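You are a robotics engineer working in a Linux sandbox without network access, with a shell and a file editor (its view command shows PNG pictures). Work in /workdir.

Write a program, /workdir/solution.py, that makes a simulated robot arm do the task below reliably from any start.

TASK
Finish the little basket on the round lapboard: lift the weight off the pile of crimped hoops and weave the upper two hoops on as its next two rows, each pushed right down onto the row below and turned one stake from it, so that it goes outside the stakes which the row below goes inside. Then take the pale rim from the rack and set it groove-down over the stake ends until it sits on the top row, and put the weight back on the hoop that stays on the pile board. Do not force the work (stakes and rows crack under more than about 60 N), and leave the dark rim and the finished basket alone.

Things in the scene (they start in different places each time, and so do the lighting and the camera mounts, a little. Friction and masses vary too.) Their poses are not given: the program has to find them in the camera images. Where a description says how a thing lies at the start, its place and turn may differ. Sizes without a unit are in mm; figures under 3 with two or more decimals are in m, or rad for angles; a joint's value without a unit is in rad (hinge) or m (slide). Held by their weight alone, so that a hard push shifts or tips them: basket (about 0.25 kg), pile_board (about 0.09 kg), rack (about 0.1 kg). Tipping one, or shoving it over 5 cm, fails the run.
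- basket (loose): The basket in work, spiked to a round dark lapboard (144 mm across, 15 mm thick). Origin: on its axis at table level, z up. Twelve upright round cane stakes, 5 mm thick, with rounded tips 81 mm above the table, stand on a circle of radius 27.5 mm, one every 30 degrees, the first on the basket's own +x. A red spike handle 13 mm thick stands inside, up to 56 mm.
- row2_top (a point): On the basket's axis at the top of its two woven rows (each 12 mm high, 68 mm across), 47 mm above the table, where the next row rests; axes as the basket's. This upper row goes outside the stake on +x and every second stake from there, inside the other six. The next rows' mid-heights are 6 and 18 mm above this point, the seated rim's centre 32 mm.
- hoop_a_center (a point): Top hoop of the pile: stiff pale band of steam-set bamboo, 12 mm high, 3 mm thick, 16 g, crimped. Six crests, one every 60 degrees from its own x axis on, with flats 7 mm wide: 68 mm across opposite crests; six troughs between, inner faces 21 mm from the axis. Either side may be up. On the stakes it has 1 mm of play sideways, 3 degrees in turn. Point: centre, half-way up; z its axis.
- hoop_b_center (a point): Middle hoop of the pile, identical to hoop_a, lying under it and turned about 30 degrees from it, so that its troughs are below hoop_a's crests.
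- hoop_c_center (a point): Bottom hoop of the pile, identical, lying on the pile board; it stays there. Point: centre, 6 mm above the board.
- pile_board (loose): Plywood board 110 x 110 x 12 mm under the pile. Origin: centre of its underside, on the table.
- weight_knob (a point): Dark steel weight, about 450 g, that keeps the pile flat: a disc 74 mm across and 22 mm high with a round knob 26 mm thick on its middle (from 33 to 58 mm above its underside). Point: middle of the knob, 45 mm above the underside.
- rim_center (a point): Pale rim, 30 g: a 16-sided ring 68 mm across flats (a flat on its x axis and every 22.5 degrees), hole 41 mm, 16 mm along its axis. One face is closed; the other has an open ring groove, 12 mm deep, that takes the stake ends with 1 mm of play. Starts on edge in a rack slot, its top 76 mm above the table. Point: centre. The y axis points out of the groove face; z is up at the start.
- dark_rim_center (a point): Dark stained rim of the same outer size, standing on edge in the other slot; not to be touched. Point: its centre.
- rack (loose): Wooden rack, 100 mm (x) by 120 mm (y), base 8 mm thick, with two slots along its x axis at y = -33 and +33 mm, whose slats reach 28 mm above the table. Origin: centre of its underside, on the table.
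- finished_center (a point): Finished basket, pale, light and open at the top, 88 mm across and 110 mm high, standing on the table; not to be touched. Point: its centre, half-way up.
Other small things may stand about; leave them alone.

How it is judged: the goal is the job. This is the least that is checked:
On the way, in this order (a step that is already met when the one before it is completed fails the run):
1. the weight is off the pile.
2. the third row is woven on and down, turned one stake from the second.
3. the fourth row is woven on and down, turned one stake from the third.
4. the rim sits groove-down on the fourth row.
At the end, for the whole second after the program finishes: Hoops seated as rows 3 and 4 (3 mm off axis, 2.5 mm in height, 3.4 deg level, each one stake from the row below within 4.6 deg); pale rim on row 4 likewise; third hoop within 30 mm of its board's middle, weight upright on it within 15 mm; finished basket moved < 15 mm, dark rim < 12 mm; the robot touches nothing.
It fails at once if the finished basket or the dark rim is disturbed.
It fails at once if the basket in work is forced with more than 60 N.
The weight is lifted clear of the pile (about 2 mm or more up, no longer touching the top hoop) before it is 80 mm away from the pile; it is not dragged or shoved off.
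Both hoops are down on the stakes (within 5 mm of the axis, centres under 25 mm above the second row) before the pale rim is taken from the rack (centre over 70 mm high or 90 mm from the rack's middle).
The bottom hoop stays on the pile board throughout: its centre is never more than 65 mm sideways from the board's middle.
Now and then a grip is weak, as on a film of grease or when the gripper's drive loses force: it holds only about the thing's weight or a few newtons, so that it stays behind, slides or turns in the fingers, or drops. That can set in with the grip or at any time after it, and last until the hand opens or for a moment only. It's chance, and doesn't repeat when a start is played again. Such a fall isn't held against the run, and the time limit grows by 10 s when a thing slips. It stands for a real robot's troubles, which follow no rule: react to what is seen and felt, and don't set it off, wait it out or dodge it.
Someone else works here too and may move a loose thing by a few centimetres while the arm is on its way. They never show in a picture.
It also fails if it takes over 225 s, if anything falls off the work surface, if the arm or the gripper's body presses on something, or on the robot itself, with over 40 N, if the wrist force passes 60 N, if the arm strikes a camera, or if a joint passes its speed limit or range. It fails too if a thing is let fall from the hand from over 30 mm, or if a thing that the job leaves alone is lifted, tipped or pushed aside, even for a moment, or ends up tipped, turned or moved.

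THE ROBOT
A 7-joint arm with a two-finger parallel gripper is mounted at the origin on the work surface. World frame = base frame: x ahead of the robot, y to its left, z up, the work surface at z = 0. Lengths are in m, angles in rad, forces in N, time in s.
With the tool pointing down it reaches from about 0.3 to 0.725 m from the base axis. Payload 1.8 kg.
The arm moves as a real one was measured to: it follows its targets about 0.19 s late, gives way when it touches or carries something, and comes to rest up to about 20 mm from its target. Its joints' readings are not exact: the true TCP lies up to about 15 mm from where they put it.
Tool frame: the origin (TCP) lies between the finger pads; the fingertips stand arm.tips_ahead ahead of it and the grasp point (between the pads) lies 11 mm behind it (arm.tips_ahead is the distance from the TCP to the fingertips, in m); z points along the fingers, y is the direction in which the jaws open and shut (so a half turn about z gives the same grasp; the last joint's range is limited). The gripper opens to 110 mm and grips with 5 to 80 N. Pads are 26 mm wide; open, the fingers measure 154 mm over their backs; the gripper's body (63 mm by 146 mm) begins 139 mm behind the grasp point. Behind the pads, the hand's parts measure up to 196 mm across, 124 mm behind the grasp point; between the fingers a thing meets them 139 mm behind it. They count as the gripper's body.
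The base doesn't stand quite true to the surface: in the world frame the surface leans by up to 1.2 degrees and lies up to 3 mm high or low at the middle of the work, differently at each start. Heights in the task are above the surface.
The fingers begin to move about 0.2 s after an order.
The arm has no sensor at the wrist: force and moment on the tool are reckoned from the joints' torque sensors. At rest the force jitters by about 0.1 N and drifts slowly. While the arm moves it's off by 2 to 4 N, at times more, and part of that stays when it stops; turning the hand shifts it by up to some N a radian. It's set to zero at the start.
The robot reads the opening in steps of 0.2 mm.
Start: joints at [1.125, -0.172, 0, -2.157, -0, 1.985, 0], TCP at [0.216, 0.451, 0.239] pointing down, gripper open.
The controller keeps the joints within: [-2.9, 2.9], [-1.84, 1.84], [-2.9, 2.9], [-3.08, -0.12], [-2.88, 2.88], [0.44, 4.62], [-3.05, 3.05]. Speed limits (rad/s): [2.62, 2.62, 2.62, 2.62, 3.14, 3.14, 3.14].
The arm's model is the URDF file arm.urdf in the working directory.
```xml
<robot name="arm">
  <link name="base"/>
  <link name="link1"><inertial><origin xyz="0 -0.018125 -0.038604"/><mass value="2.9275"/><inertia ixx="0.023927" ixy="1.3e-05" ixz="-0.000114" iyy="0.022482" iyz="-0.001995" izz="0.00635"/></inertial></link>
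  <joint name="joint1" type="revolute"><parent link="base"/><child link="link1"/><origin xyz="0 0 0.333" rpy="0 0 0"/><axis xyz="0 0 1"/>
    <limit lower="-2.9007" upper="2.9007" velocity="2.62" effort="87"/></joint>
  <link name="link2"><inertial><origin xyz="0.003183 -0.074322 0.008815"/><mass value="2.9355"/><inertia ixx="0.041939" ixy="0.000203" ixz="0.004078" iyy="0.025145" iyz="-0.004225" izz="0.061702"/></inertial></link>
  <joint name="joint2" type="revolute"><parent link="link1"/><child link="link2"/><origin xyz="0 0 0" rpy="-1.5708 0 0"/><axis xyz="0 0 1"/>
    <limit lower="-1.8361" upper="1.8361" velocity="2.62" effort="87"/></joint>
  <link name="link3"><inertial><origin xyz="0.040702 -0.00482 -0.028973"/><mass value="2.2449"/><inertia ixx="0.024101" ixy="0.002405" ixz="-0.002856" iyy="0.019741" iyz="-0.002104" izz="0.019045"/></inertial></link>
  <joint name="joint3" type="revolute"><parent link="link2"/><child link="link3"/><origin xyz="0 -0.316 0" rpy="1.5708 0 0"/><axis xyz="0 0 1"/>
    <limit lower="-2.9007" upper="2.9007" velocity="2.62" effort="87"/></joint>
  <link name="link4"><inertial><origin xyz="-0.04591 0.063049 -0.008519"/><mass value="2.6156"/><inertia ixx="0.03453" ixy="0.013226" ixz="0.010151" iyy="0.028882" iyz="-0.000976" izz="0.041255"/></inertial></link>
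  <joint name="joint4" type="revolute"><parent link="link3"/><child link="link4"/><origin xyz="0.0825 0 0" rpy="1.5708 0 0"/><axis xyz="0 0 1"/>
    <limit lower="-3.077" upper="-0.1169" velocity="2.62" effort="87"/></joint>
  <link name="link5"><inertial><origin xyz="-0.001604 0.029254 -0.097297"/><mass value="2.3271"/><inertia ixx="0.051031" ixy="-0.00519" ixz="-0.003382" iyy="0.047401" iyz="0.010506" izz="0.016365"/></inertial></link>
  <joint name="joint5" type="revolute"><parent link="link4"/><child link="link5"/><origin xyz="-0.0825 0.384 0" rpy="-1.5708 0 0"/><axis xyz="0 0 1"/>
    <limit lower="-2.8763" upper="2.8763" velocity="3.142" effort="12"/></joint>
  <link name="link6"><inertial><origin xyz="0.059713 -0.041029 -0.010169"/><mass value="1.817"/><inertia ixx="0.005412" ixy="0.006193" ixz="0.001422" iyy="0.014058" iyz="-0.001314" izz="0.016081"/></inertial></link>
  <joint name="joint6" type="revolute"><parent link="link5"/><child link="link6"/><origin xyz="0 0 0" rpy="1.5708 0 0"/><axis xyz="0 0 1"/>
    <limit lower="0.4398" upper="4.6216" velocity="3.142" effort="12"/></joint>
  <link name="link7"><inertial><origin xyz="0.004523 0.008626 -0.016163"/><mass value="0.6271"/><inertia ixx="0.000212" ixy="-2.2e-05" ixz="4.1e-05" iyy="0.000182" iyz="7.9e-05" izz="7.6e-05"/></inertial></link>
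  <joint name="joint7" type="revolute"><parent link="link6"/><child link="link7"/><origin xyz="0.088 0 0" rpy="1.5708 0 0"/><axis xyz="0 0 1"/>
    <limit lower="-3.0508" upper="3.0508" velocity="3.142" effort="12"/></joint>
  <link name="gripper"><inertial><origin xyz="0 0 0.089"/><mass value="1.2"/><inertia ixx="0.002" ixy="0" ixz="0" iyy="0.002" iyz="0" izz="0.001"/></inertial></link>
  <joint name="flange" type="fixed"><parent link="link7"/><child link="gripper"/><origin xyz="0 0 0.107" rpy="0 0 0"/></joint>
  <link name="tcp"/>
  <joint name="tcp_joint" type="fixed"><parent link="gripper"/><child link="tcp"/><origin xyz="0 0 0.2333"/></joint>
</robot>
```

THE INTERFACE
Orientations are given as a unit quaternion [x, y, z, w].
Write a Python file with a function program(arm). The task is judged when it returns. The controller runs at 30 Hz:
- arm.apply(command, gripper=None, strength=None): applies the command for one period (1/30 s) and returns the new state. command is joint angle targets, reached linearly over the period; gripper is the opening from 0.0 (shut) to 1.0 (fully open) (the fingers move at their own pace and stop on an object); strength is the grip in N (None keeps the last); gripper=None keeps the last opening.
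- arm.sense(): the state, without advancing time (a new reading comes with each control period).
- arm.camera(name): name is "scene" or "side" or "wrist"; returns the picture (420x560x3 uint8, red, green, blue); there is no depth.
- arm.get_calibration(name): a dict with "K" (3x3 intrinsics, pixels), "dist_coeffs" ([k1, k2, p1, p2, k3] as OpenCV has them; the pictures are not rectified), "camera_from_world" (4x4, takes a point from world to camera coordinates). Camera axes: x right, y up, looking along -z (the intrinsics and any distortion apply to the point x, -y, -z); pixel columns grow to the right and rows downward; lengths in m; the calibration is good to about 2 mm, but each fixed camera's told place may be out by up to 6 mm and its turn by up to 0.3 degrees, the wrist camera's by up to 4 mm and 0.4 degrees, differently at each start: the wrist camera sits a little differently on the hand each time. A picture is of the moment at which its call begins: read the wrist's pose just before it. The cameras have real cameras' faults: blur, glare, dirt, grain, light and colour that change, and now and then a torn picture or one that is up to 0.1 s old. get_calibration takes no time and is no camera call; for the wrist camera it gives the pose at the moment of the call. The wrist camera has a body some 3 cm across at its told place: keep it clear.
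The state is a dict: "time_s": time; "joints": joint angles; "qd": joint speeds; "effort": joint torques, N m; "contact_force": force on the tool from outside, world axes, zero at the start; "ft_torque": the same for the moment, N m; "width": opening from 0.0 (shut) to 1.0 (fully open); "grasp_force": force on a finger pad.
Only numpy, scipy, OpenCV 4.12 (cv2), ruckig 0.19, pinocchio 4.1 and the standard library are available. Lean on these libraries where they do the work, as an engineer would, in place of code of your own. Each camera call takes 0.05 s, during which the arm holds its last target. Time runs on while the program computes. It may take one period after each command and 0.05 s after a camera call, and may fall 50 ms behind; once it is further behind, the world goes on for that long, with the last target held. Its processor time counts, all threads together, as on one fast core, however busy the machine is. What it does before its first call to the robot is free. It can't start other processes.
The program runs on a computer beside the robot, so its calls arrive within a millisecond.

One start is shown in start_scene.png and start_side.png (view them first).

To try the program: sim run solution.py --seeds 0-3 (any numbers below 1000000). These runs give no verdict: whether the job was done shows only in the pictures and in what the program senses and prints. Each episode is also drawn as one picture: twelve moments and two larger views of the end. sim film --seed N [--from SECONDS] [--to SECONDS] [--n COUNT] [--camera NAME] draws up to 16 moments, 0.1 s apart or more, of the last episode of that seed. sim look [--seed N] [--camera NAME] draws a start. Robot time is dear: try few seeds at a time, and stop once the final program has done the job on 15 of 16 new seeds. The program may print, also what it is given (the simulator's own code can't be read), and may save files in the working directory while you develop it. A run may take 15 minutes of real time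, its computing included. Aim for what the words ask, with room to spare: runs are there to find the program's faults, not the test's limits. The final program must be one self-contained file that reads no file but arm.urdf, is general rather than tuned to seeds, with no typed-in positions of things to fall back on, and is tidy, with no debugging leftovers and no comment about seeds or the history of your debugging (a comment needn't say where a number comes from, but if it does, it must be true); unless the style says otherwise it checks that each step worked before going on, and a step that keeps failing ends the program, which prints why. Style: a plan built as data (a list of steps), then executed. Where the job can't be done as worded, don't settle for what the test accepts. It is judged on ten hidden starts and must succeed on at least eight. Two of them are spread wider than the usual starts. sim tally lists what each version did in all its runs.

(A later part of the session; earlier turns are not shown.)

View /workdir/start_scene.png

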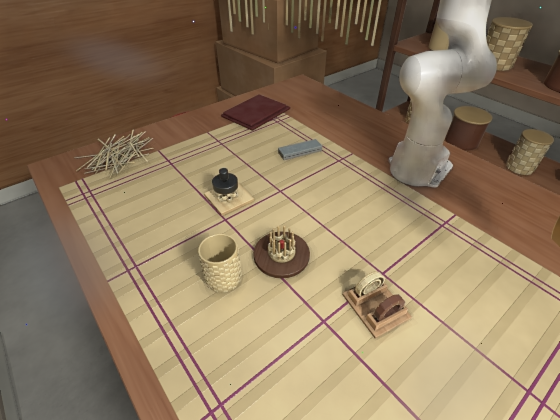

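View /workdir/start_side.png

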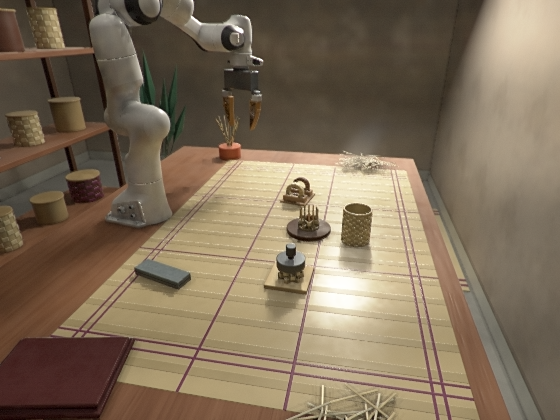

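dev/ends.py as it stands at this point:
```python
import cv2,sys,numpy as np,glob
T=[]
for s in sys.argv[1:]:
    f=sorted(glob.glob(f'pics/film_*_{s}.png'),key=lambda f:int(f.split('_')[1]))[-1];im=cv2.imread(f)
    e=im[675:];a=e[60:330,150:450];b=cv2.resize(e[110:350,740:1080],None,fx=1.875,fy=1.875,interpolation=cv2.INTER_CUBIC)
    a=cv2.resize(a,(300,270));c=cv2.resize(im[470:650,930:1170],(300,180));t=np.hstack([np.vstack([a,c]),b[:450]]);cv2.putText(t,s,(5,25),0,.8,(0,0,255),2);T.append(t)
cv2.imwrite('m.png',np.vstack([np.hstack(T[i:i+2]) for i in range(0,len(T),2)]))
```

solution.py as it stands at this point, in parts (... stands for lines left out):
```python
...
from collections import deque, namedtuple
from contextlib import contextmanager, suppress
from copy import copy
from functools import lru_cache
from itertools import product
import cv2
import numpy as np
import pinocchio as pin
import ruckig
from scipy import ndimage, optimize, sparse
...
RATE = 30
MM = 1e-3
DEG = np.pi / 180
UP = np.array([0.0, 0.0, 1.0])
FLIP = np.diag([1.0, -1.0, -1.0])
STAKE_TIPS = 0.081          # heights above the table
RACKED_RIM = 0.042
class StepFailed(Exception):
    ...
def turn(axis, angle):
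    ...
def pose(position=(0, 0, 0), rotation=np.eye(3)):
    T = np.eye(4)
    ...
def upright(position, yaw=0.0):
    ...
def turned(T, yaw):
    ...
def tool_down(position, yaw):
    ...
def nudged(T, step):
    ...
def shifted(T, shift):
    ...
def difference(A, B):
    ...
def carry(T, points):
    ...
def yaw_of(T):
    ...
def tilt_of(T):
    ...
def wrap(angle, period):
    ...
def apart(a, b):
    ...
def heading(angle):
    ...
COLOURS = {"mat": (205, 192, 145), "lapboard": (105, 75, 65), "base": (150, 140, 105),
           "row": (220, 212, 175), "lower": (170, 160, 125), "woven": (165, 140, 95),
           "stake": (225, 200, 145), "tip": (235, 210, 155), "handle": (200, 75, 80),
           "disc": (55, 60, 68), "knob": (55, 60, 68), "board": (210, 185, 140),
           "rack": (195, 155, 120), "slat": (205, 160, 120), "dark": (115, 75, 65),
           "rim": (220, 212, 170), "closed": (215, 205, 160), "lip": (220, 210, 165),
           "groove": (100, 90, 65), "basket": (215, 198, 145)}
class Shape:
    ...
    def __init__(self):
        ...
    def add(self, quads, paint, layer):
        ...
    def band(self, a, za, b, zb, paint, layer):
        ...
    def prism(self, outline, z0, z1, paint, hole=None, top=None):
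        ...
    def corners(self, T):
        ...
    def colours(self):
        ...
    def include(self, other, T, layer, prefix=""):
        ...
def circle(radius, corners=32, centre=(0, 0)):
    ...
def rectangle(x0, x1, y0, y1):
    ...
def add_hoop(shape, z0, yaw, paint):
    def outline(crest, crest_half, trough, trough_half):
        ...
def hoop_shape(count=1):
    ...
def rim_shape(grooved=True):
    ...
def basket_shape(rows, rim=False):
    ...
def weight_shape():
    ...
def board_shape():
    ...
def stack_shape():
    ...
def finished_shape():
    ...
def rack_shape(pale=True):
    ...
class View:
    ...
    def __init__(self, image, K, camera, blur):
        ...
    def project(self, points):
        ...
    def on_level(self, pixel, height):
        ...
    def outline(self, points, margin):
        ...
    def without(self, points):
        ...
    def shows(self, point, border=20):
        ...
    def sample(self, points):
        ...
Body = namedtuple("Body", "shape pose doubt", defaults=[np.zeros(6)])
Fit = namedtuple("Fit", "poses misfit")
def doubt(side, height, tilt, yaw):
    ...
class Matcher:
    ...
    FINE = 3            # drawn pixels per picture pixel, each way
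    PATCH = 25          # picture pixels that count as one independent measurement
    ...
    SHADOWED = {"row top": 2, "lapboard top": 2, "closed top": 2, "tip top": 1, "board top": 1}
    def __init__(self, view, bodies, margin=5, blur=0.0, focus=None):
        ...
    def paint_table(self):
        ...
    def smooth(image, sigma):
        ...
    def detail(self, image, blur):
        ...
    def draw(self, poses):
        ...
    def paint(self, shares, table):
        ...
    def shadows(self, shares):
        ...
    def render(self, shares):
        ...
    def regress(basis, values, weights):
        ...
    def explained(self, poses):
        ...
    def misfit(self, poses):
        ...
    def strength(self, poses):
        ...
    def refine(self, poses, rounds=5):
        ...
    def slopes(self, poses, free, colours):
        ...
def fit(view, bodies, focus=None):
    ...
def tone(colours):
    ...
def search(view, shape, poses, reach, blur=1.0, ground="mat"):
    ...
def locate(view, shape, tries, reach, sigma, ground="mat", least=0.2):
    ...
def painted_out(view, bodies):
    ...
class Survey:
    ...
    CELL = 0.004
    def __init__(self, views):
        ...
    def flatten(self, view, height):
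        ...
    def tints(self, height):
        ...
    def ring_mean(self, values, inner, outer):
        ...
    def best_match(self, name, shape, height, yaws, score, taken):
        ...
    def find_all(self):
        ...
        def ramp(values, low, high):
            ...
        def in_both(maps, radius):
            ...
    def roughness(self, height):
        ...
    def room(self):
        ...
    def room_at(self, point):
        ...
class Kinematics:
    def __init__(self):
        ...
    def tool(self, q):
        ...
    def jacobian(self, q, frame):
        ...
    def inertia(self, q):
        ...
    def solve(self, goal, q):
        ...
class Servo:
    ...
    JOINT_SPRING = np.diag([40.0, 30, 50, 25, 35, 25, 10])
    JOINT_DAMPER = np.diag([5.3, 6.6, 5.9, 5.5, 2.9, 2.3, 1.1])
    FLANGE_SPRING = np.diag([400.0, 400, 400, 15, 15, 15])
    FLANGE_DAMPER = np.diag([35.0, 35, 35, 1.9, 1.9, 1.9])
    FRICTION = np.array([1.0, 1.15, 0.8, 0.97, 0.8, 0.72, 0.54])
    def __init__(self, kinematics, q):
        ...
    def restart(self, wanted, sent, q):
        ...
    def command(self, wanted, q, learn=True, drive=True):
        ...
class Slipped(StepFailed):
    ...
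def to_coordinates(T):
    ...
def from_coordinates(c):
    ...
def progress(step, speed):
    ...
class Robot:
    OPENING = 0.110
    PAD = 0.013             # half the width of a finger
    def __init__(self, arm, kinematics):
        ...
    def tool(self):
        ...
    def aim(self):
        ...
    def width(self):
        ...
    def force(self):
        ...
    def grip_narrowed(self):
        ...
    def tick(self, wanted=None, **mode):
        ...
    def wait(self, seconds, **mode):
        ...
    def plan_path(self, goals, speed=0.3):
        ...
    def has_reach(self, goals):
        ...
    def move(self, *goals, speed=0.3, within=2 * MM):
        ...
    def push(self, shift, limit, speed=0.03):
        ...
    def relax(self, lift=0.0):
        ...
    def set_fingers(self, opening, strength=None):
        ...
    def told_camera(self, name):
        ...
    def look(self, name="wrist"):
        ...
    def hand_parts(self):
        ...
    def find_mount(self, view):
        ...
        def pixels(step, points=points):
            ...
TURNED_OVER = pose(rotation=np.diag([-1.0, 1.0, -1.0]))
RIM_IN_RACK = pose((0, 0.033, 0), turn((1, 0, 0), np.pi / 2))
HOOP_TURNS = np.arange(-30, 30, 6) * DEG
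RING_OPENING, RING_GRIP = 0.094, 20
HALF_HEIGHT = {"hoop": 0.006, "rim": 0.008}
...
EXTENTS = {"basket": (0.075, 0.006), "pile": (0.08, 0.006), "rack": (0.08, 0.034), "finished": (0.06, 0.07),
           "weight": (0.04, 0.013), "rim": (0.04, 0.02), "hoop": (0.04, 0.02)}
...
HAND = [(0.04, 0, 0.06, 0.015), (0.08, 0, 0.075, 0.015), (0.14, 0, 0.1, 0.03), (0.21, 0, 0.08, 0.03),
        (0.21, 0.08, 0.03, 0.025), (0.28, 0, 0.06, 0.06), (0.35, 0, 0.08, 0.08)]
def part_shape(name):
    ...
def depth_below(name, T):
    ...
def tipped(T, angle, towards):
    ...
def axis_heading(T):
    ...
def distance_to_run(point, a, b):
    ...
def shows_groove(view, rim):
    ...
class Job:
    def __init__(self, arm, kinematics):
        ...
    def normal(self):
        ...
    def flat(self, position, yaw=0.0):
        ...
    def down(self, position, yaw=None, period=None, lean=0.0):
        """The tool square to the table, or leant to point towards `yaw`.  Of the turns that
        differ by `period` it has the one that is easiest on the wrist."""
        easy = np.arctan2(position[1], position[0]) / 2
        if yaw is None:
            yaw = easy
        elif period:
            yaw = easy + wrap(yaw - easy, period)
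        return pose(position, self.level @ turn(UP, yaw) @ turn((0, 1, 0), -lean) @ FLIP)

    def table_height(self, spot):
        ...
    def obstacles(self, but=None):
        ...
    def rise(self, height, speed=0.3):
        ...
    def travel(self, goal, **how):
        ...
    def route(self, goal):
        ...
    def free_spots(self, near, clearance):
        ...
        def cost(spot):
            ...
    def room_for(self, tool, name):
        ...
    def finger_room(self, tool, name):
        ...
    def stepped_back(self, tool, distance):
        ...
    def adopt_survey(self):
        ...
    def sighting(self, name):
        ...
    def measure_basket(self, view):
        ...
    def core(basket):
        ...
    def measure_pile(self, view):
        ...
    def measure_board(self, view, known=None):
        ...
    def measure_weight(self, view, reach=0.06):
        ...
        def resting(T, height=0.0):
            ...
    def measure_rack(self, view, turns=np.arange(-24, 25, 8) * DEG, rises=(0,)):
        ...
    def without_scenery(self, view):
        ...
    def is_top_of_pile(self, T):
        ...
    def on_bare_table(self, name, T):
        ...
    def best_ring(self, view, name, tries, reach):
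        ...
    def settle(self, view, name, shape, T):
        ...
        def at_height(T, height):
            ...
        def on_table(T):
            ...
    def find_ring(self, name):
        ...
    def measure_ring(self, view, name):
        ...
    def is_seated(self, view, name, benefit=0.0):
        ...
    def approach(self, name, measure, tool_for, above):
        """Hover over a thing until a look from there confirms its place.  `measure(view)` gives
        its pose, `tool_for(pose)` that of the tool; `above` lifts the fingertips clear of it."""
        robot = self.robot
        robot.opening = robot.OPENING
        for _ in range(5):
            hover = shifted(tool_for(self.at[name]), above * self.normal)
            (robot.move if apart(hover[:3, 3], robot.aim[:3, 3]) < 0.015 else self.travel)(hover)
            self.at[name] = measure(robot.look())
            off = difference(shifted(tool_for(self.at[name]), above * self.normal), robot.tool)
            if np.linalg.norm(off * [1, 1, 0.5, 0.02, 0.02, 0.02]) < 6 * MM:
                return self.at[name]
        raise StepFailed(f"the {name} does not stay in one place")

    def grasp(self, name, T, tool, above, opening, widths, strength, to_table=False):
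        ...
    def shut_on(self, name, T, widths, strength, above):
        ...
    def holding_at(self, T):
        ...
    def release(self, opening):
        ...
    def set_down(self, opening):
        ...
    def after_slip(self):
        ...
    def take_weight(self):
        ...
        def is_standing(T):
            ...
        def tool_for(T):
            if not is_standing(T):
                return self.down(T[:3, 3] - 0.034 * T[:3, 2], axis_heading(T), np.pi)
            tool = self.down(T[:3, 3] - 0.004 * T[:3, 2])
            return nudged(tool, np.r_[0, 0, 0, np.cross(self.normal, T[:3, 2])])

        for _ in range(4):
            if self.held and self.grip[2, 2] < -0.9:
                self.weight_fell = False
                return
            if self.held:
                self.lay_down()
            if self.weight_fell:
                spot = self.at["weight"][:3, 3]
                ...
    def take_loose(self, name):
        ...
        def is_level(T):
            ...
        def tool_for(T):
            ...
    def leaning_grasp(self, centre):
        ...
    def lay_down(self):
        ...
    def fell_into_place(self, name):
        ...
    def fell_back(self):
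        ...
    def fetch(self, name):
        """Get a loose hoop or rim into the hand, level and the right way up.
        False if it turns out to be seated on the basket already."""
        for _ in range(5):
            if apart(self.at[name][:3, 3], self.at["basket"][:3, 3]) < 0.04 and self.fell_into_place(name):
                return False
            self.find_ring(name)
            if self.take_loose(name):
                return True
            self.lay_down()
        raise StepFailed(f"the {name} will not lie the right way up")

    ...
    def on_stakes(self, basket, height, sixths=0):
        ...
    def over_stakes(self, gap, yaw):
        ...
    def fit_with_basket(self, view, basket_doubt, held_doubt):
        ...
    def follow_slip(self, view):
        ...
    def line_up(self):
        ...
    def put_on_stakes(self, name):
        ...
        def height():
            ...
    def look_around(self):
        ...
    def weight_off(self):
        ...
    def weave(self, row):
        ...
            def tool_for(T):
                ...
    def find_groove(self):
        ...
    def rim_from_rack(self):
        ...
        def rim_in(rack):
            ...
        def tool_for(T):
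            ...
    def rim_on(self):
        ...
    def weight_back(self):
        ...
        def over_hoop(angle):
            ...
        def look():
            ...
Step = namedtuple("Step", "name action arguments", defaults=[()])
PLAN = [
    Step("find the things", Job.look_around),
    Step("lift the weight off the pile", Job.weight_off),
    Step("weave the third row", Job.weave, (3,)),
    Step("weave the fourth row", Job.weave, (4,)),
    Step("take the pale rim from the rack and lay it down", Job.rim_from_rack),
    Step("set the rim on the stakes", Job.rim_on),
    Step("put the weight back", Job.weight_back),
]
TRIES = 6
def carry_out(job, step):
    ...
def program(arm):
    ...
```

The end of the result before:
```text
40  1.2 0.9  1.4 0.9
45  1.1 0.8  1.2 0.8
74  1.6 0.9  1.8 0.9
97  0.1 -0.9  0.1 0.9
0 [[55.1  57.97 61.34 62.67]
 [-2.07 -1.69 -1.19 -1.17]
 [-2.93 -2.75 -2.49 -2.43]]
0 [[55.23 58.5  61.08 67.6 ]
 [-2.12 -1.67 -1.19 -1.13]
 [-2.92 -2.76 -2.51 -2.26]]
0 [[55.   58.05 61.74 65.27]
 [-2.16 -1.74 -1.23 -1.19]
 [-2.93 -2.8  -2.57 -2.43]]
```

```bash
cd /workdir; sim run solution.py --seeds 97,112,114,203 | grep -v "done: [flws]\|drawn"; python dev/ends.py 97 112 114 203; sim film --seed 97 --from 64 --to 80 --n 12 --camera side
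```

View /workdir/m.png

```text
seed 97: ran (114.97 s, 10.86 s of it while the program computed)
  peaks (forces smoothed over 0.04 s; joint_speed as a share of its limit): {'wrist_N': 10.63, 'joint_speed': 0.52}; upsets: ['basket was moved 26 mm at 3.6 s']
  printed:
     77.8 s  done: take the pale rim from the rack and lay it down
    113.5 s  done: put the weight back
seed 112: ran (114.67 s, 10.57 s of it while the program computed)
  peaks (forces smoothed over 0.04 s; joint_speed as a share of its limit): {'wrist_N': 10.33, 'joint_speed': 0.47}
  printed:
     79.2 s  done: take the pale rim from the rack and lay it down
    113.3 s  done: put the weight back
seed 114: ran (115.36 s, 12.12 s of it while the program computed)
  peaks (forces smoothed over 0.04 s; joint_speed as a share of its limit): {'wrist_N': 10.68, 'joint_speed': 0.47}
  printed:
     77.1 s  done: take the pale rim from the rack and lay it down
    113.9 s  done: put the weight back
seed 203: ran (118.98 s, 11.73 s of it while the program computed)
  peaks (forces smoothed over 0.04 s; joint_speed as a share of its limit): {'wrist_N': 9.54, 'joint_speed': 0.48}; upsets: ['basket was moved 23 mm at 3.5 s']
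  printed:
      9.2 s  lift the weight off the pile: nothing that looks right near [ 0.74 -0.01]
     82.5 s  done: take the pale rim from the rack and lay it down
    117.6 s  done: put the weight back
4 run
picture: /workdir/pics/part_2_97.png
```

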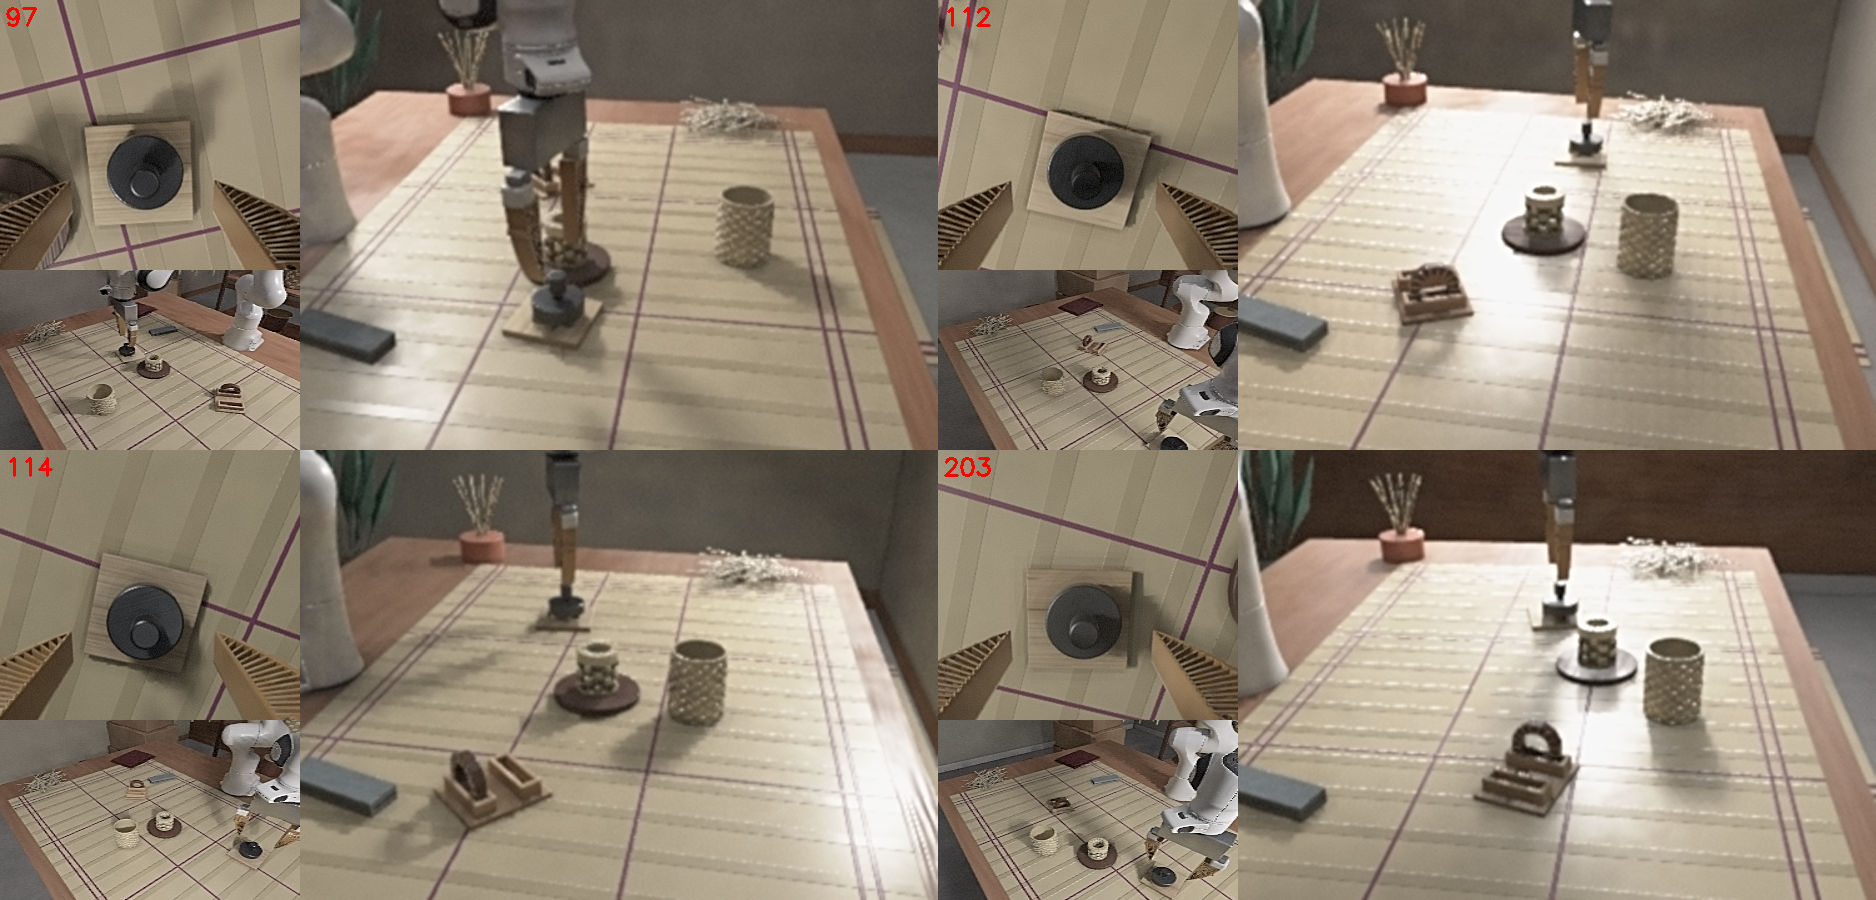

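View /workdir/pics/part_2_97.png

```bash
cd /workdir; python - <<'E'
p='src/60_job.py';s=open(p).read()
a='''            if self.weight_fell:
                spot'''
assert s.count(a)==1
s=s.replace(a,'''            if self.weight_fell or "weight" not in self.confirmed:
                spot''')
open(p,'w').write(s)
E
cat src/*.py | grep -v '#DEV' > solution.py; python -m pyflakes solution.py; python dev/mc.py 500 530; sed -n '/# ---- onto the stakes/,$p' solution.py
```

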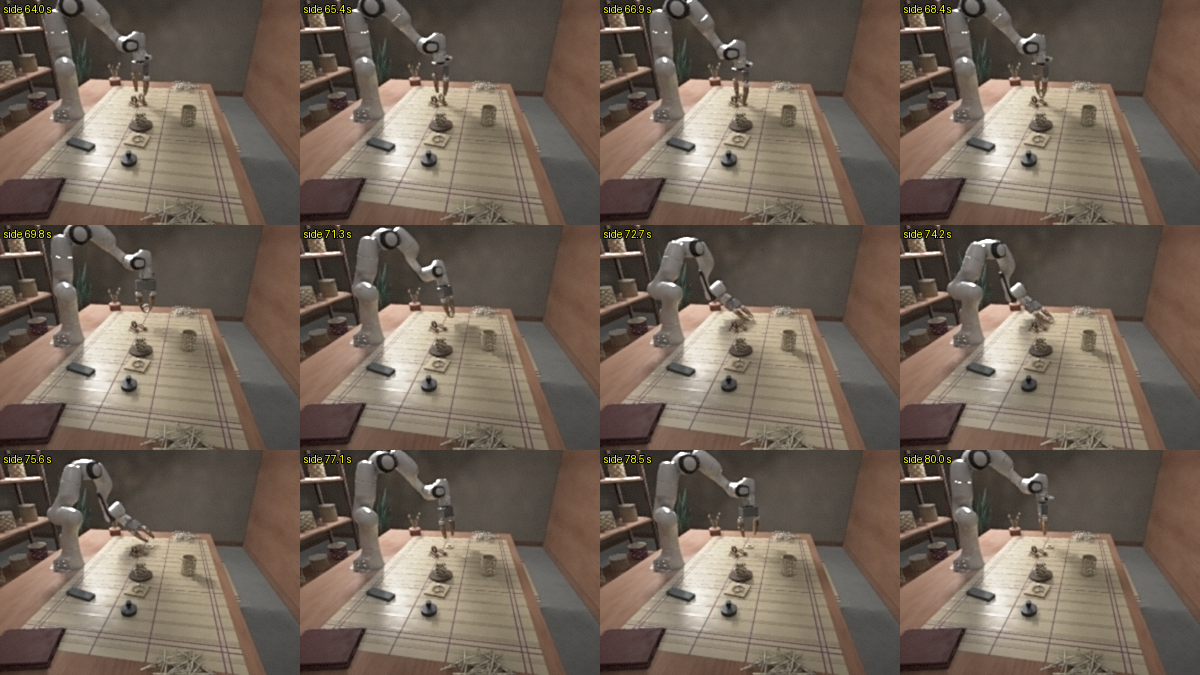

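```text
0 [[56.97 59.92 63.66 65.23]
 [-2.16 -1.6  -1.18 -1.16]
 [-2.89 -2.77 -2.46 -2.43]]
    # ---- onto the stakes

    def on_stakes(self, basket, height, sixths=0):
        """The pose of the next row's centre, `height` above the stakes' tips."""
        return basket @ upright((0, 0, height), (self.rows + 1 + 2 * sixths) * 30 * DEG)

    def over_stakes(self, gap, yaw):
        """The tool's pose, near this yaw, for the held part to be in line with the stakes, `gap` above them."""
        basket, height = self.at["basket"], HALF_HEIGHT[self.held] + gap
        tool = self.holding_at(self.on_stakes(basket, height))
        sixths = round(wrap(yaw - yaw_of(tool), 2 * np.pi) / (60 * DEG))
        return self.holding_at(self.on_stakes(basket, height, sixths))

    def fit_with_basket(self, view, basket_doubt, held_doubt):
        """Measure the basket and the held part in one picture."""
        tool = self.robot.tool
        held_doubt = held_doubt * (1, 1, 1, 1, 1, self.held == "hoop")
        found = fit(view, [Body(basket_shape(self.rows), self.at["basket"], basket_doubt),
                           Body(part_shape(self.held), tool @ self.grip, held_doubt)])
        self.at["basket"], self.grip = found.poses[0], np.linalg.inv(tool) @ found.poses[1]

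    def follow_slip(self, view):
        """Find out whether the held part has slid or tipped between the fingers."""
        shape, tool = part_shape(self.held), self.robot.tool
        basket, held = Body(basket_shape(self.rows), self.at["basket"]), tool @ self.grip
        tries = [nudged(held, np.r_[slide * tool[:3, 2], tip * DEG * tool[:3, 1]])
                 for slide in (0, 0.004, 0.008) for tip in (0, -12, 12, -24, 24, -40, 40)]
        matcher = Matcher(view, [basket, Body(shape, held)], focus=[Body(shape, T) for T in tries])
        misfits = np.array([matcher.misfit([basket.pose, T]) for T in tries])
        if misfits.min() > misfits[0] - 0.06:
            return False
        self.grip = np.linalg.inv(tool) @ tries[misfits.argmin()]
        return True

    def line_up(self):
        """Bring the held part into line with the stakes, just above their tips."""
        robot, shape = self.robot, part_shape(self.held)
        for _ in range(3):
            easy = yaw_of(self.down(self.at["basket"][:3, 3]))
            tool = max((self.over_stakes(0.02, easy + angle * DEG) for angle in (0, 60, -60)),
                       key=lambda T: min(self.finger_room(U, "basket") for U in (T, self.stepped_back(T, 0.068))))
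            yaw = yaw_of(tool)
            self.travel(self.stepped_back(tool, 0.068))
            view = robot.look()
            self.measure_basket(view.without(shape.corners(robot.tool @ self.grip)))
            unsure = self.follow_slip(view) or self.jams
            self.fit_with_basket(view, doubt(1, 1, 0.3, 1), doubt(3, 3, 3, 2) if unsure else doubt(3, 0.8, 1, 2))
            if self.grip[2, 2] > -np.cos(18 * DEG):
                self.lay_down()
                raise StepFailed("it tipped between the fingers")
            for _ in range(4):
                robot.move(self.over_stakes(0.007, yaw), within=0.5 * MM)
                view = robot.look()
                seen = search(view.without(shape.corners(robot.tool @ self.grip)), basket_shape(self.rows),
                              [self.at["basket"]], 0.06)[0][1]
                if apart(seen[:3, 3], self.at["basket"][:3, 3]) > 6 * MM:
                    self.at["basket"] = seen
                    break
                self.fit_with_basket(view, doubt(2, 0.7, 0.2, 0.5), doubt(1, 0.6, 0.7, 1))
                off = difference(robot.tool, self.over_stakes(0.007, yaw))
                if np.hypot(*off[:2]) < 1.6 * MM and abs(off[5]) < 2 * DEG:
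                    return robot.move(self.over_stakes(0.004, yaw), within=0.35 * MM)
        raise StepFailed(f"the {self.held} cannot be brought into line with the stakes")

    def put_on_stakes(self, name):
        """Slide the held part down the stakes, feel that it sits on the top row, and look."""
        def height():
            return (np.linalg.inv(self.at["basket"]) @ robot.tool @ self.grip)[2, 3]

        robot = self.robot
        if self.jams >= 2:
            self.lay_down()
            raise StepFailed(f"the {name} needs a new grip")
        self.line_up()
        seat = 0.012 * self.rows - 0.058 + HALF_HEIGHT[name]
        for _ in range(3):
            robot.push((seat - 0.028 - height()) * self.at["basket"][:3, 2], 8, 0.022)
            high = height() - seat
            if high > -7 * MM and not robot.grip_narrowed:
                break
            # The part has slid along the fingers or out of them: take it again at its seat.
            self.release(RING_OPENING)
            robot.move(shifted(robot.aim, (seat + 2 * MM - height()) * self.normal), speed=0.08, within=MM)
            self.shut_on(name, robot.tool @ self.grip, (0.059, 0.07), RING_GRIP, 0.05 - seat)
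        if height() - seat > 5.2 * MM:
            self.jams += 1
            robot.relax()
            self.rise(0.02 - seat - high + HALF_HEIGHT[name], speed=0.05)
            raise StepFailed(f"the {name} stuck {high / MM:.0f} mm too high")
        self.release(RING_OPENING)
        self.rise(0.05 - seat)
        robot.set_fingers(robot.OPENING)
        if not self.is_seated(robot.look(), name, benefit=0.06):
            raise StepFailed(f"the {name} does not look seated")

    # ---- the steps

    def look_around(self):
        """Survey the table, place the wrist camera, and take the table's lean from the basket."""
        robot = self.robot
        if not self.at:
            self.survey = Survey([robot.look(name) for name in ("scene", "side")])
            self.adopt_survey()
        self.travel(self.stepped_back(self.down(self.at["basket"][:3, 3] + 0.07 * UP), 0.05))
        if not robot.find_mount(robot.look()):
            robot.move(turned(robot.aim, 25 * DEG))
            if not robot.find_mount(robot.look()):
                print("the fingers are not clear in the wrist camera; its told place is used")
        self.measure_basket(robot.look())
        self.travel(self.down(self.at["basket"][:3, 3] + 0.04 * UP))
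        T = self.measure_basket(robot.look())
        self.level = turned(T, -yaw_of(T))[:3, :3]
        for name in ("weight", "rack"):
            self.at[name] = self.flat(self.at[name][:3, 3], yaw_of(self.at[name]))

    def weight_off(self):
        """Lift the weight clear of the pile and stand it on a bare place nearby."""
        self.take_weight()
        pile, basket = self.at["pile"][:3, 3], self.at["basket"][:3, 3]
        spots = self.free_spots(pile + 0.3 * (pile - basket) - (0.04, 0, 0), 0.085)
        if not spots:
            raise StepFailed("there is no room for the weight")
        yaw = yaw_of(self.robot.aim @ self.grip)
        self.travel(self.holding_at(self.flat(spots[0] + 0.073 * UP, yaw)), speed=0.2)
        self.set_down(0.08)
        self.at["weight"] = self.flat(spots[0] + 0.045 * UP)

    def weave(self, row):
        """Take the top hoop by two crests, or find it again if it was lost, and seat it as this row."""
        if "hoop" in self.at and self.held is None:
            self.fell_back()
        if "hoop" not in self.at:
            def tool_for(T):
                return self.down(T[:3, 3] + 1.5 * MM * UP, yaw_of(T) + 30 * DEG, 60 * DEG)

            T = self.approach("pile", self.measure_pile, tool_for, 0.032)
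            self.grasp("hoop", T, tool_for(T), 0.032, RING_OPENING, (0.059, 0.07), RING_GRIP)
            self.piled, self.at["pile"] = self.piled - 1, T @ upright((0, 0, -0.012), 30 * DEG)
            self.rise(0.025)
        if self.held or self.fetch("hoop"):
            self.put_on_stakes("hoop")
        self.rows = row
        del self.at["hoop"]

    def find_groove(self):
        """Look at the racked rim from the side to see which of its faces is open."""
        robot, rack = self.robot, self.at["rack"]
        self.travel(self.down(rack[:3, 3] + 0.085 * UP, yaw_of(rack), np.pi), within=5 * MM)
        turns = np.r_[np.arange(-30, 31, 10), np.arange(150, 211, 10)] * DEG
        rack = self.measure_rack(robot.look(), turns, (-0.007, 0.007))
        rim = rack @ RIM_IN_RACK
        inward = rim[:3, 2] * np.sign(rim[:3, 2] @ (self.at["basket"] - rim)[:3, 3])
        for back, side in ((0.06, inward), (0.06, -inward), (0, inward), (0, -inward)):
            tool = self.stepped_back(self.down(rim[:3, 3] + 0.21 * side + 0.1 * UP, yaw_of(rack), np.pi), back)
            if abs(tool[1, 3]) < 0.52 and robot.has_reach(self.route(tool)):
                self.travel(tool, within=5 * MM)
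                view = robot.look()
                rim = locate(view, rack_shape(), [rack], 0.012, doubt(4, 3, 0, 2), least=0.1) @ RIM_IN_RACK
                self.groove = side if shows_groove(view, rim) else -side
                return
        raise StepFailed("there is no place from which to see the rim's faces")

    def rim_from_rack(self):
        """Lift the pale rim out of its slot and lay it groove-down on the table."""
        robot = self.robot

        def rim_in(rack):
            T = rack @ RIM_IN_RACK
            return T @ TURNED_OVER if T[:3, 2] @ self.groove > 0 else T

        def tool_for(T):
            """With the camera on the closed side, if the wrist turns that far."""
            yaw = axis_heading(T)
            if abs(wrap(yaw - np.arctan2(T[1, 3], T[0, 3]), 2 * np.pi)) > 158 * DEG:
                yaw += np.pi
            return self.down(T[:3, 3], yaw)

        if self.groove is None:
            self.find_groove()
        if self.held is None and not self.racked:
            self.travel(self.down(self.at["rack"][:3, 3] + 0.085 * UP, yaw_of(self.at["rack"]), np.pi))
            view = robot.look()
            T = locate(view, rack_shape(False), [self.at["rack"]], 0.012, doubt(4, 3, 0, 2), least=0.1)
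            slot = [Body(rim_shape(), rim_in(T))]
            full, empty = (Matcher(view, [Body(rack_shape(pale), T)], focus=slot).misfit([T]) for pale in (True, False))
            if full > empty - 0.15:
                return
            self.racked = True
        if self.held is None:
            self.at["rim"] = rim_in(self.at["rack"])
            T = self.approach("rim", lambda view: rim_in(self.measure_rack(view)), tool_for, 0.056)
            self.grasp("rim", T, tool_for(T), 0.056, RING_OPENING, (0.059, 0.07), 30)
            self.racked = False
            self.rise(0.035, speed=0.1)
        self.lay_down()

    def rim_on(self):
        """Take the rim from above and seat it on the top row."""
        if self.held and self.grip[2, 2] > -0.9:
            self.lay_down()
        if self.held or self.fetch("rim"):
            self.put_on_stakes("rim")
        del self.at["rim"]

    def weight_back(self):
        """Stand the weight on the last hoop.  The weight hides it, so the board shows whether it has moved."""
        robot = self.robot
        self.take_weight()

        def over_hoop(angle):
            tool = self.down(self.at["pile"][:3, 3])
            return self.holding_at(self.flat(self.at["pile"][:3, 3] + 0.079 * UP, yaw_of(tool @ self.grip) + angle))

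        def look():
            return robot.look().without(weight_shape().corners(robot.tool @ self.grip))

        for _ in range(2):
            angle = max((0, 80 * DEG, -80 * DEG),
                        key=lambda a: np.hypot(*self.stepped_back(over_hoop(a), 0.075)[:2, 3]) > 0.32)
            self.travel(self.stepped_back(over_hoop(angle), 0.075), speed=0.2)
            view = look()
            hoop = self.measure_pile(view)
            board = self.measure_board(view)
            robot.move(over_hoop(angle), speed=0.15, within=MM)
            if apart(self.measure_board(look(), board)[:3, 3], board[:3, 3]) < 0.01:
                break
        self.set_down(0.08)
        self.at["weight"] = self.flat(hoop[:3, 3] + 0.051 * UP)
        view = robot.look()
        weight = self.at["weight"] = self.measure_weight(view)
        moved = self.measure_board(view.without(weight_shape().corners(weight)), board)[:3, 3] - board[:3, 3]
        off = weight[:3, 3] - hoop[:3, 3] - moved * (np.linalg.norm(moved) > 0.008) - 0.051 * self.normal
        if np.hypot(*off[:2]) > 0.012 or abs(off[2]) > 0.01:
            self.weight_fell = True
            raise StepFailed("the weight is not on the middle of the hoop")


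Step = namedtuple("Step", "name action arguments", defaults=[()])

PLAN = [
    Step("find the things", Job.look_around),
    Step("lift the weight off the pile", Job.weight_off),
    Step("weave the third row", Job.weave, (3,)),
    Step("weave the fourth row", Job.weave, (4,)),
    Step("take the pale rim from the rack and lay it down", Job.rim_from_rack),
    Step("set the rim on the stakes", Job.rim_on),
    Step("put the weight back", Job.weight_back),
]
TRIES = 6


def carry_out(job, step):
    """Each action checks its own work and can be taken up again from where it failed."""
    for _ in range(TRIES):
        try:
            if job.held and job.robot.held_width is None:
                job.after_slip()
            step.action(job, *step.arguments)
            return True
        except StepFailed as why:
            print(f"{job.robot.state['time_s']:5.1f} s  {step.name}: {why}")
    return False


def program(arm):
    job = Job(arm, Kinematics())
    for step in PLAN:
        if not carry_out(job, step):
            print(f"giving up after {TRIES} tries: {step.name}")
            return
        print(f"{job.robot.state['time_s']:5.1f} s  done: {step.name}")
```

```bash
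cd /workdir; cat src/*.py | grep -v '#DEV' | diff - solution.py && echo current; md5sum solution.py; grep -nE "LOG|DEV|seed|open\(" solution.py; sim run solution.py --seeds 300-307 | grep -v "done: [flwts]\|drawn"; python dev/ends.py 300 301 302 303 304 305 306 307
```

View /workdir/m.png

```text
current
9e254d63f3ac984783fc4e827a3962d4  solution.py
seed 300: ran (114.49 s, 10.28 s of it while the program computed)
  peaks (forces smoothed over 0.04 s; joint_speed as a share of its limit): {'wrist_N': 9.67, 'joint_speed': 0.44}; upsets: ['basket was moved 15 mm at 3.1 s']
  printed:
    113.1 s  done: put the weight back
seed 301: ran (112.26 s, 10.04 s of it while the program computed)
  peaks (forces smoothed over 0.04 s; joint_speed as a share of its limit): {'wrist_N': 12.51, 'joint_speed': 0.48}; upsets: ['basket was moved 23 mm at 3.1 s']
  printed:
    110.9 s  done: put the weight back
seed 302: ran (115.12 s, 10.39 s of it while the program computed)
  peaks (forces smoothed over 0.04 s; joint_speed as a share of its limit): {'wrist_N': 11.21, 'joint_speed': 0.49}; upsets: ['basket was moved 35 mm at 3.1 s']
  printed:
    113.7 s  done: put the weight back
seed 303: ran (81.39 s, 6.11 s of it while the program computed)
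  peaks (forces smoothed over 0.04 s; joint_speed as a share of its limit): {'wrist_N': 8.74, 'joint_speed': 0.46}
  printed:
     29.4 s  weave the third row: the pile does not stay in one place
     39.5 s  weave the third row: the pile does not stay in one place
     49.6 s  weave the third row: the pile does not stay in one place
     59.7 s  weave the third row: the pile does not stay in one place
     69.8 s  weave the third row: the pile does not stay in one place
     80.0 s  weave the third row: the pile does not stay in one place
    giving up after 6 tries: weave the third row
seed 304: ran (123.86 s, 10.89 s of it while the program computed)
  peaks (forces smoothed over 0.04 s; joint_speed as a share of its limit): {'wrist_N': 10.48, 'joint_speed': 0.54}
  printed:
     26.4 s  weave the third row: it slipped out of the fingers
    122.4 s  done: put the weight back
seed 305: ran (116.09 s, 9.81 s of it while the program computed)
  peaks (forces smoothed over 0.04 s; joint_speed as a share of its limit): {'wrist_N': 10.46, 'joint_speed': 0.46}; upsets: ['basket was moved 32 mm at 2.9 s']
  printed:
    114.7 s  done: put the weight back
seed 306: ran (114.86 s, 11.47 s of it while the program computed)
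  peaks (forces smoothed over 0.04 s; joint_speed as a share of its limit): {'wrist_N': 10.62, 'joint_speed': 0.47}; upsets: ['basket was moved 31 mm at 2.9 s']
  printed:
    113.4 s  done: put the weight back
seed 307: ran (112.32 s, 9.95 s of it while the program computed)
  peaks (forces smoothed over 0.04 s; joint_speed as a share of its limit): {'wrist_N': 10.62, 'joint_speed': 0.45}
  printed:
    110.9 s  done: put the weight back
8 run
```

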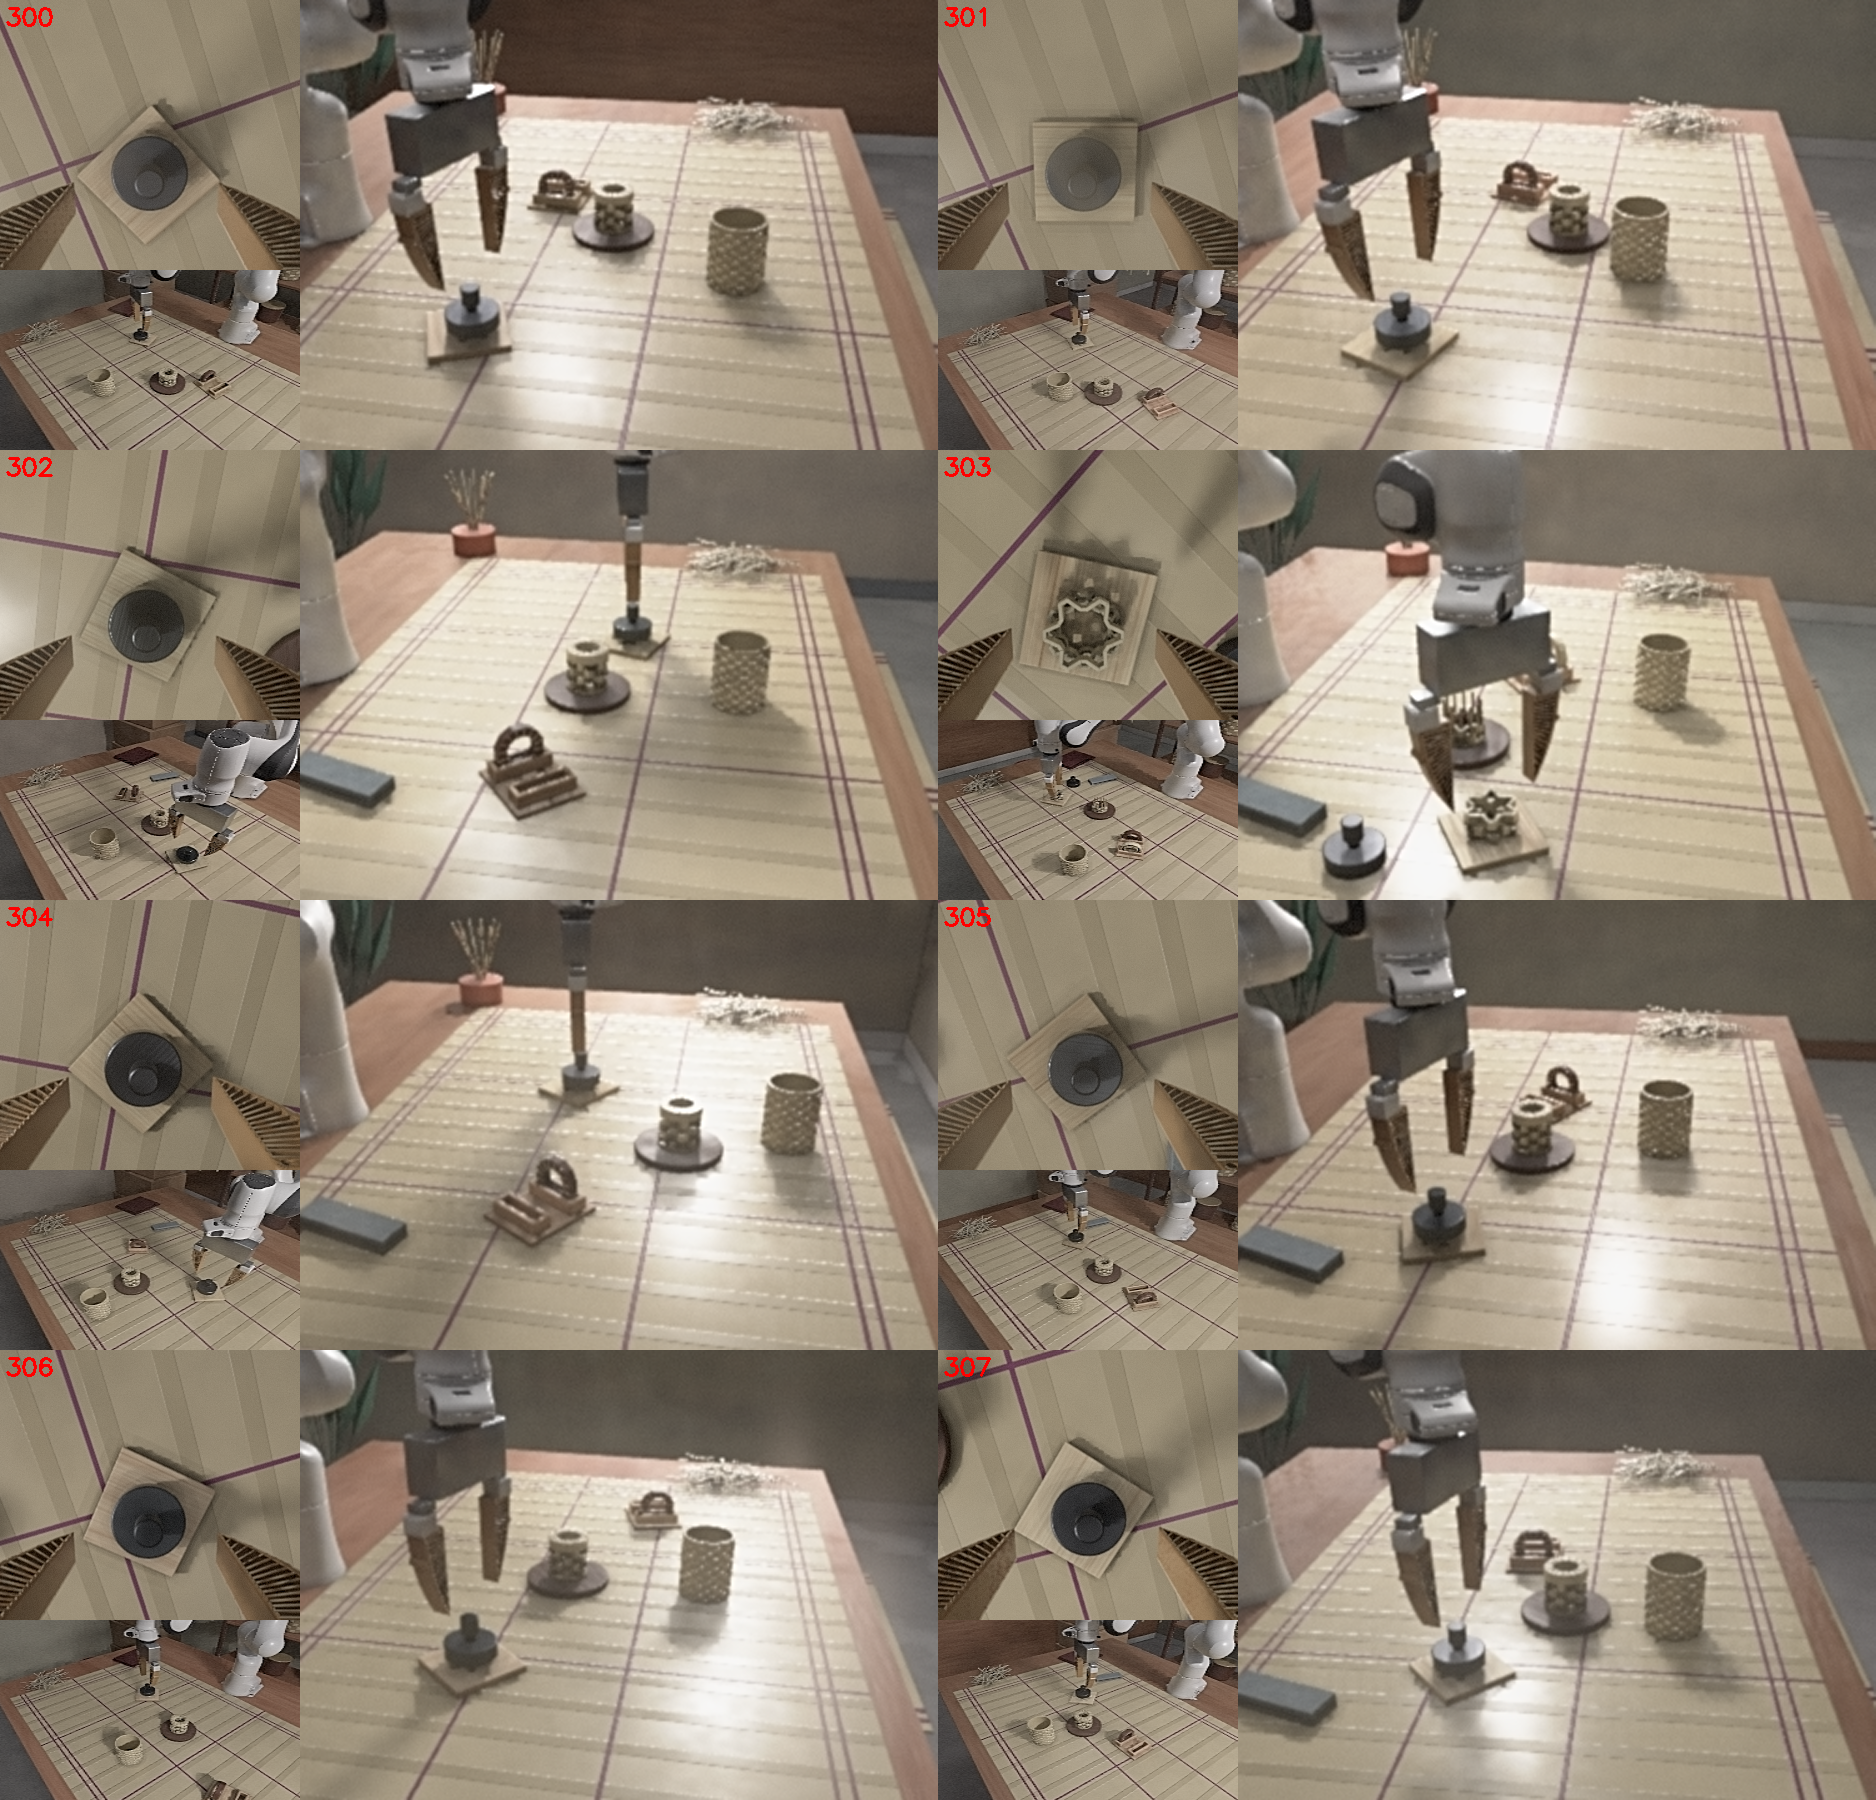

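```bash
cd /workdir; sim film --seed 303 --from 20 --to 34 --n 8 --camera wrist
```

```text
picture: /workdir/pics/part_3_303.png
```

View /workdir/pics/part_3_303.png

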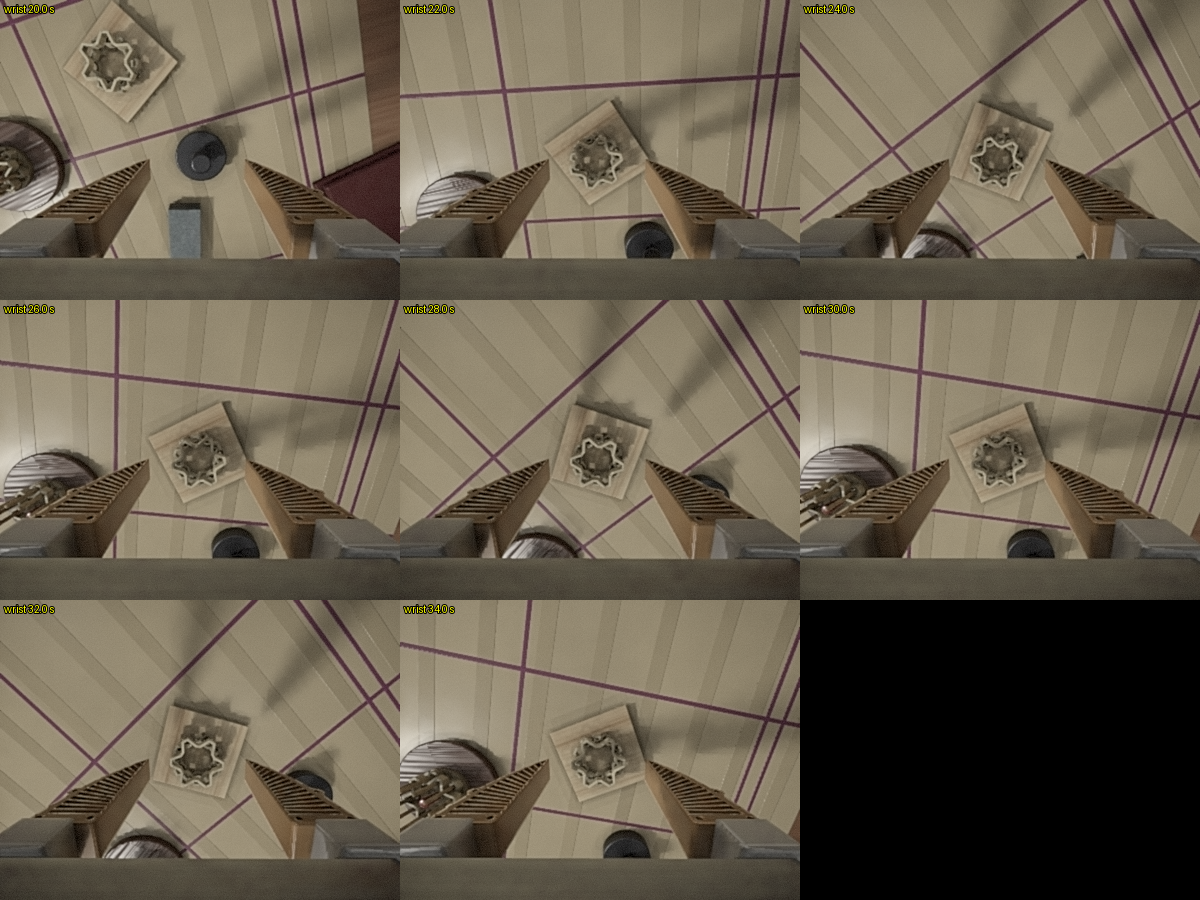

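```bash
cd /workdir; python - <<'E'
p='src/60_job.py';s=open(p).read()
def rep(a,b,n=1):
    global s
    assert s.count(a)==n,(a,s.count(a));s=s.replace(a,b)
rep('''it has the one that is easiest on the wrist."""''','''it has one that is easy on the wrist; in a near tie, the present one."""''')
rep('''            yaw = easy + wrap(yaw - easy, period)
''','''            easy += np.clip(wrap(yaw_of(self.robot.aim) - easy, 2 * np.pi), -8 * DEG, 8 * DEG)
            yaw = easy + wrap(yaw - easy, period)
''')
rep('''        for _ in range(5):
            hover = shifted(tool_for(self.at[name]), above * self.normal)
''','''        for looks in range(1, 6):
            before = self.at[name]
            hover = shifted(tool_for(before), above * self.normal)
''')
rep('''            if np.linalg.norm(off * [1, 1, 0.5, 0.02, 0.02, 0.02]) < 6 * MM:
''','''            steady = looks > 2 and apart(before[:3, 3], self.at[name][:3, 3]) < 6 * MM
            if steady or np.linalg.norm(off * [1, 1, 0.5, 0.02, 0.02, 0.02]) < 6 * MM:
''')
open(p,'w').write(s)
E
cat src/*.py | grep -v '#DEV' > solution.py; python -m pyflakes solution.py; awk 'length>120{print FNR": "length}' solution.py; md5sum solution.py; (python dev/mc.py 600 660 & python dev/mc.py 660 720; wait); sim run solution.py --seeds 303,400-406 | grep -v "done: [flwts]\|drawn"; python dev/ends.py 303 400 401 402 403 404 405 406
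```

View /workdir/m.png

```text
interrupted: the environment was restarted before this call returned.
```

```text
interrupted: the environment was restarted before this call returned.
```

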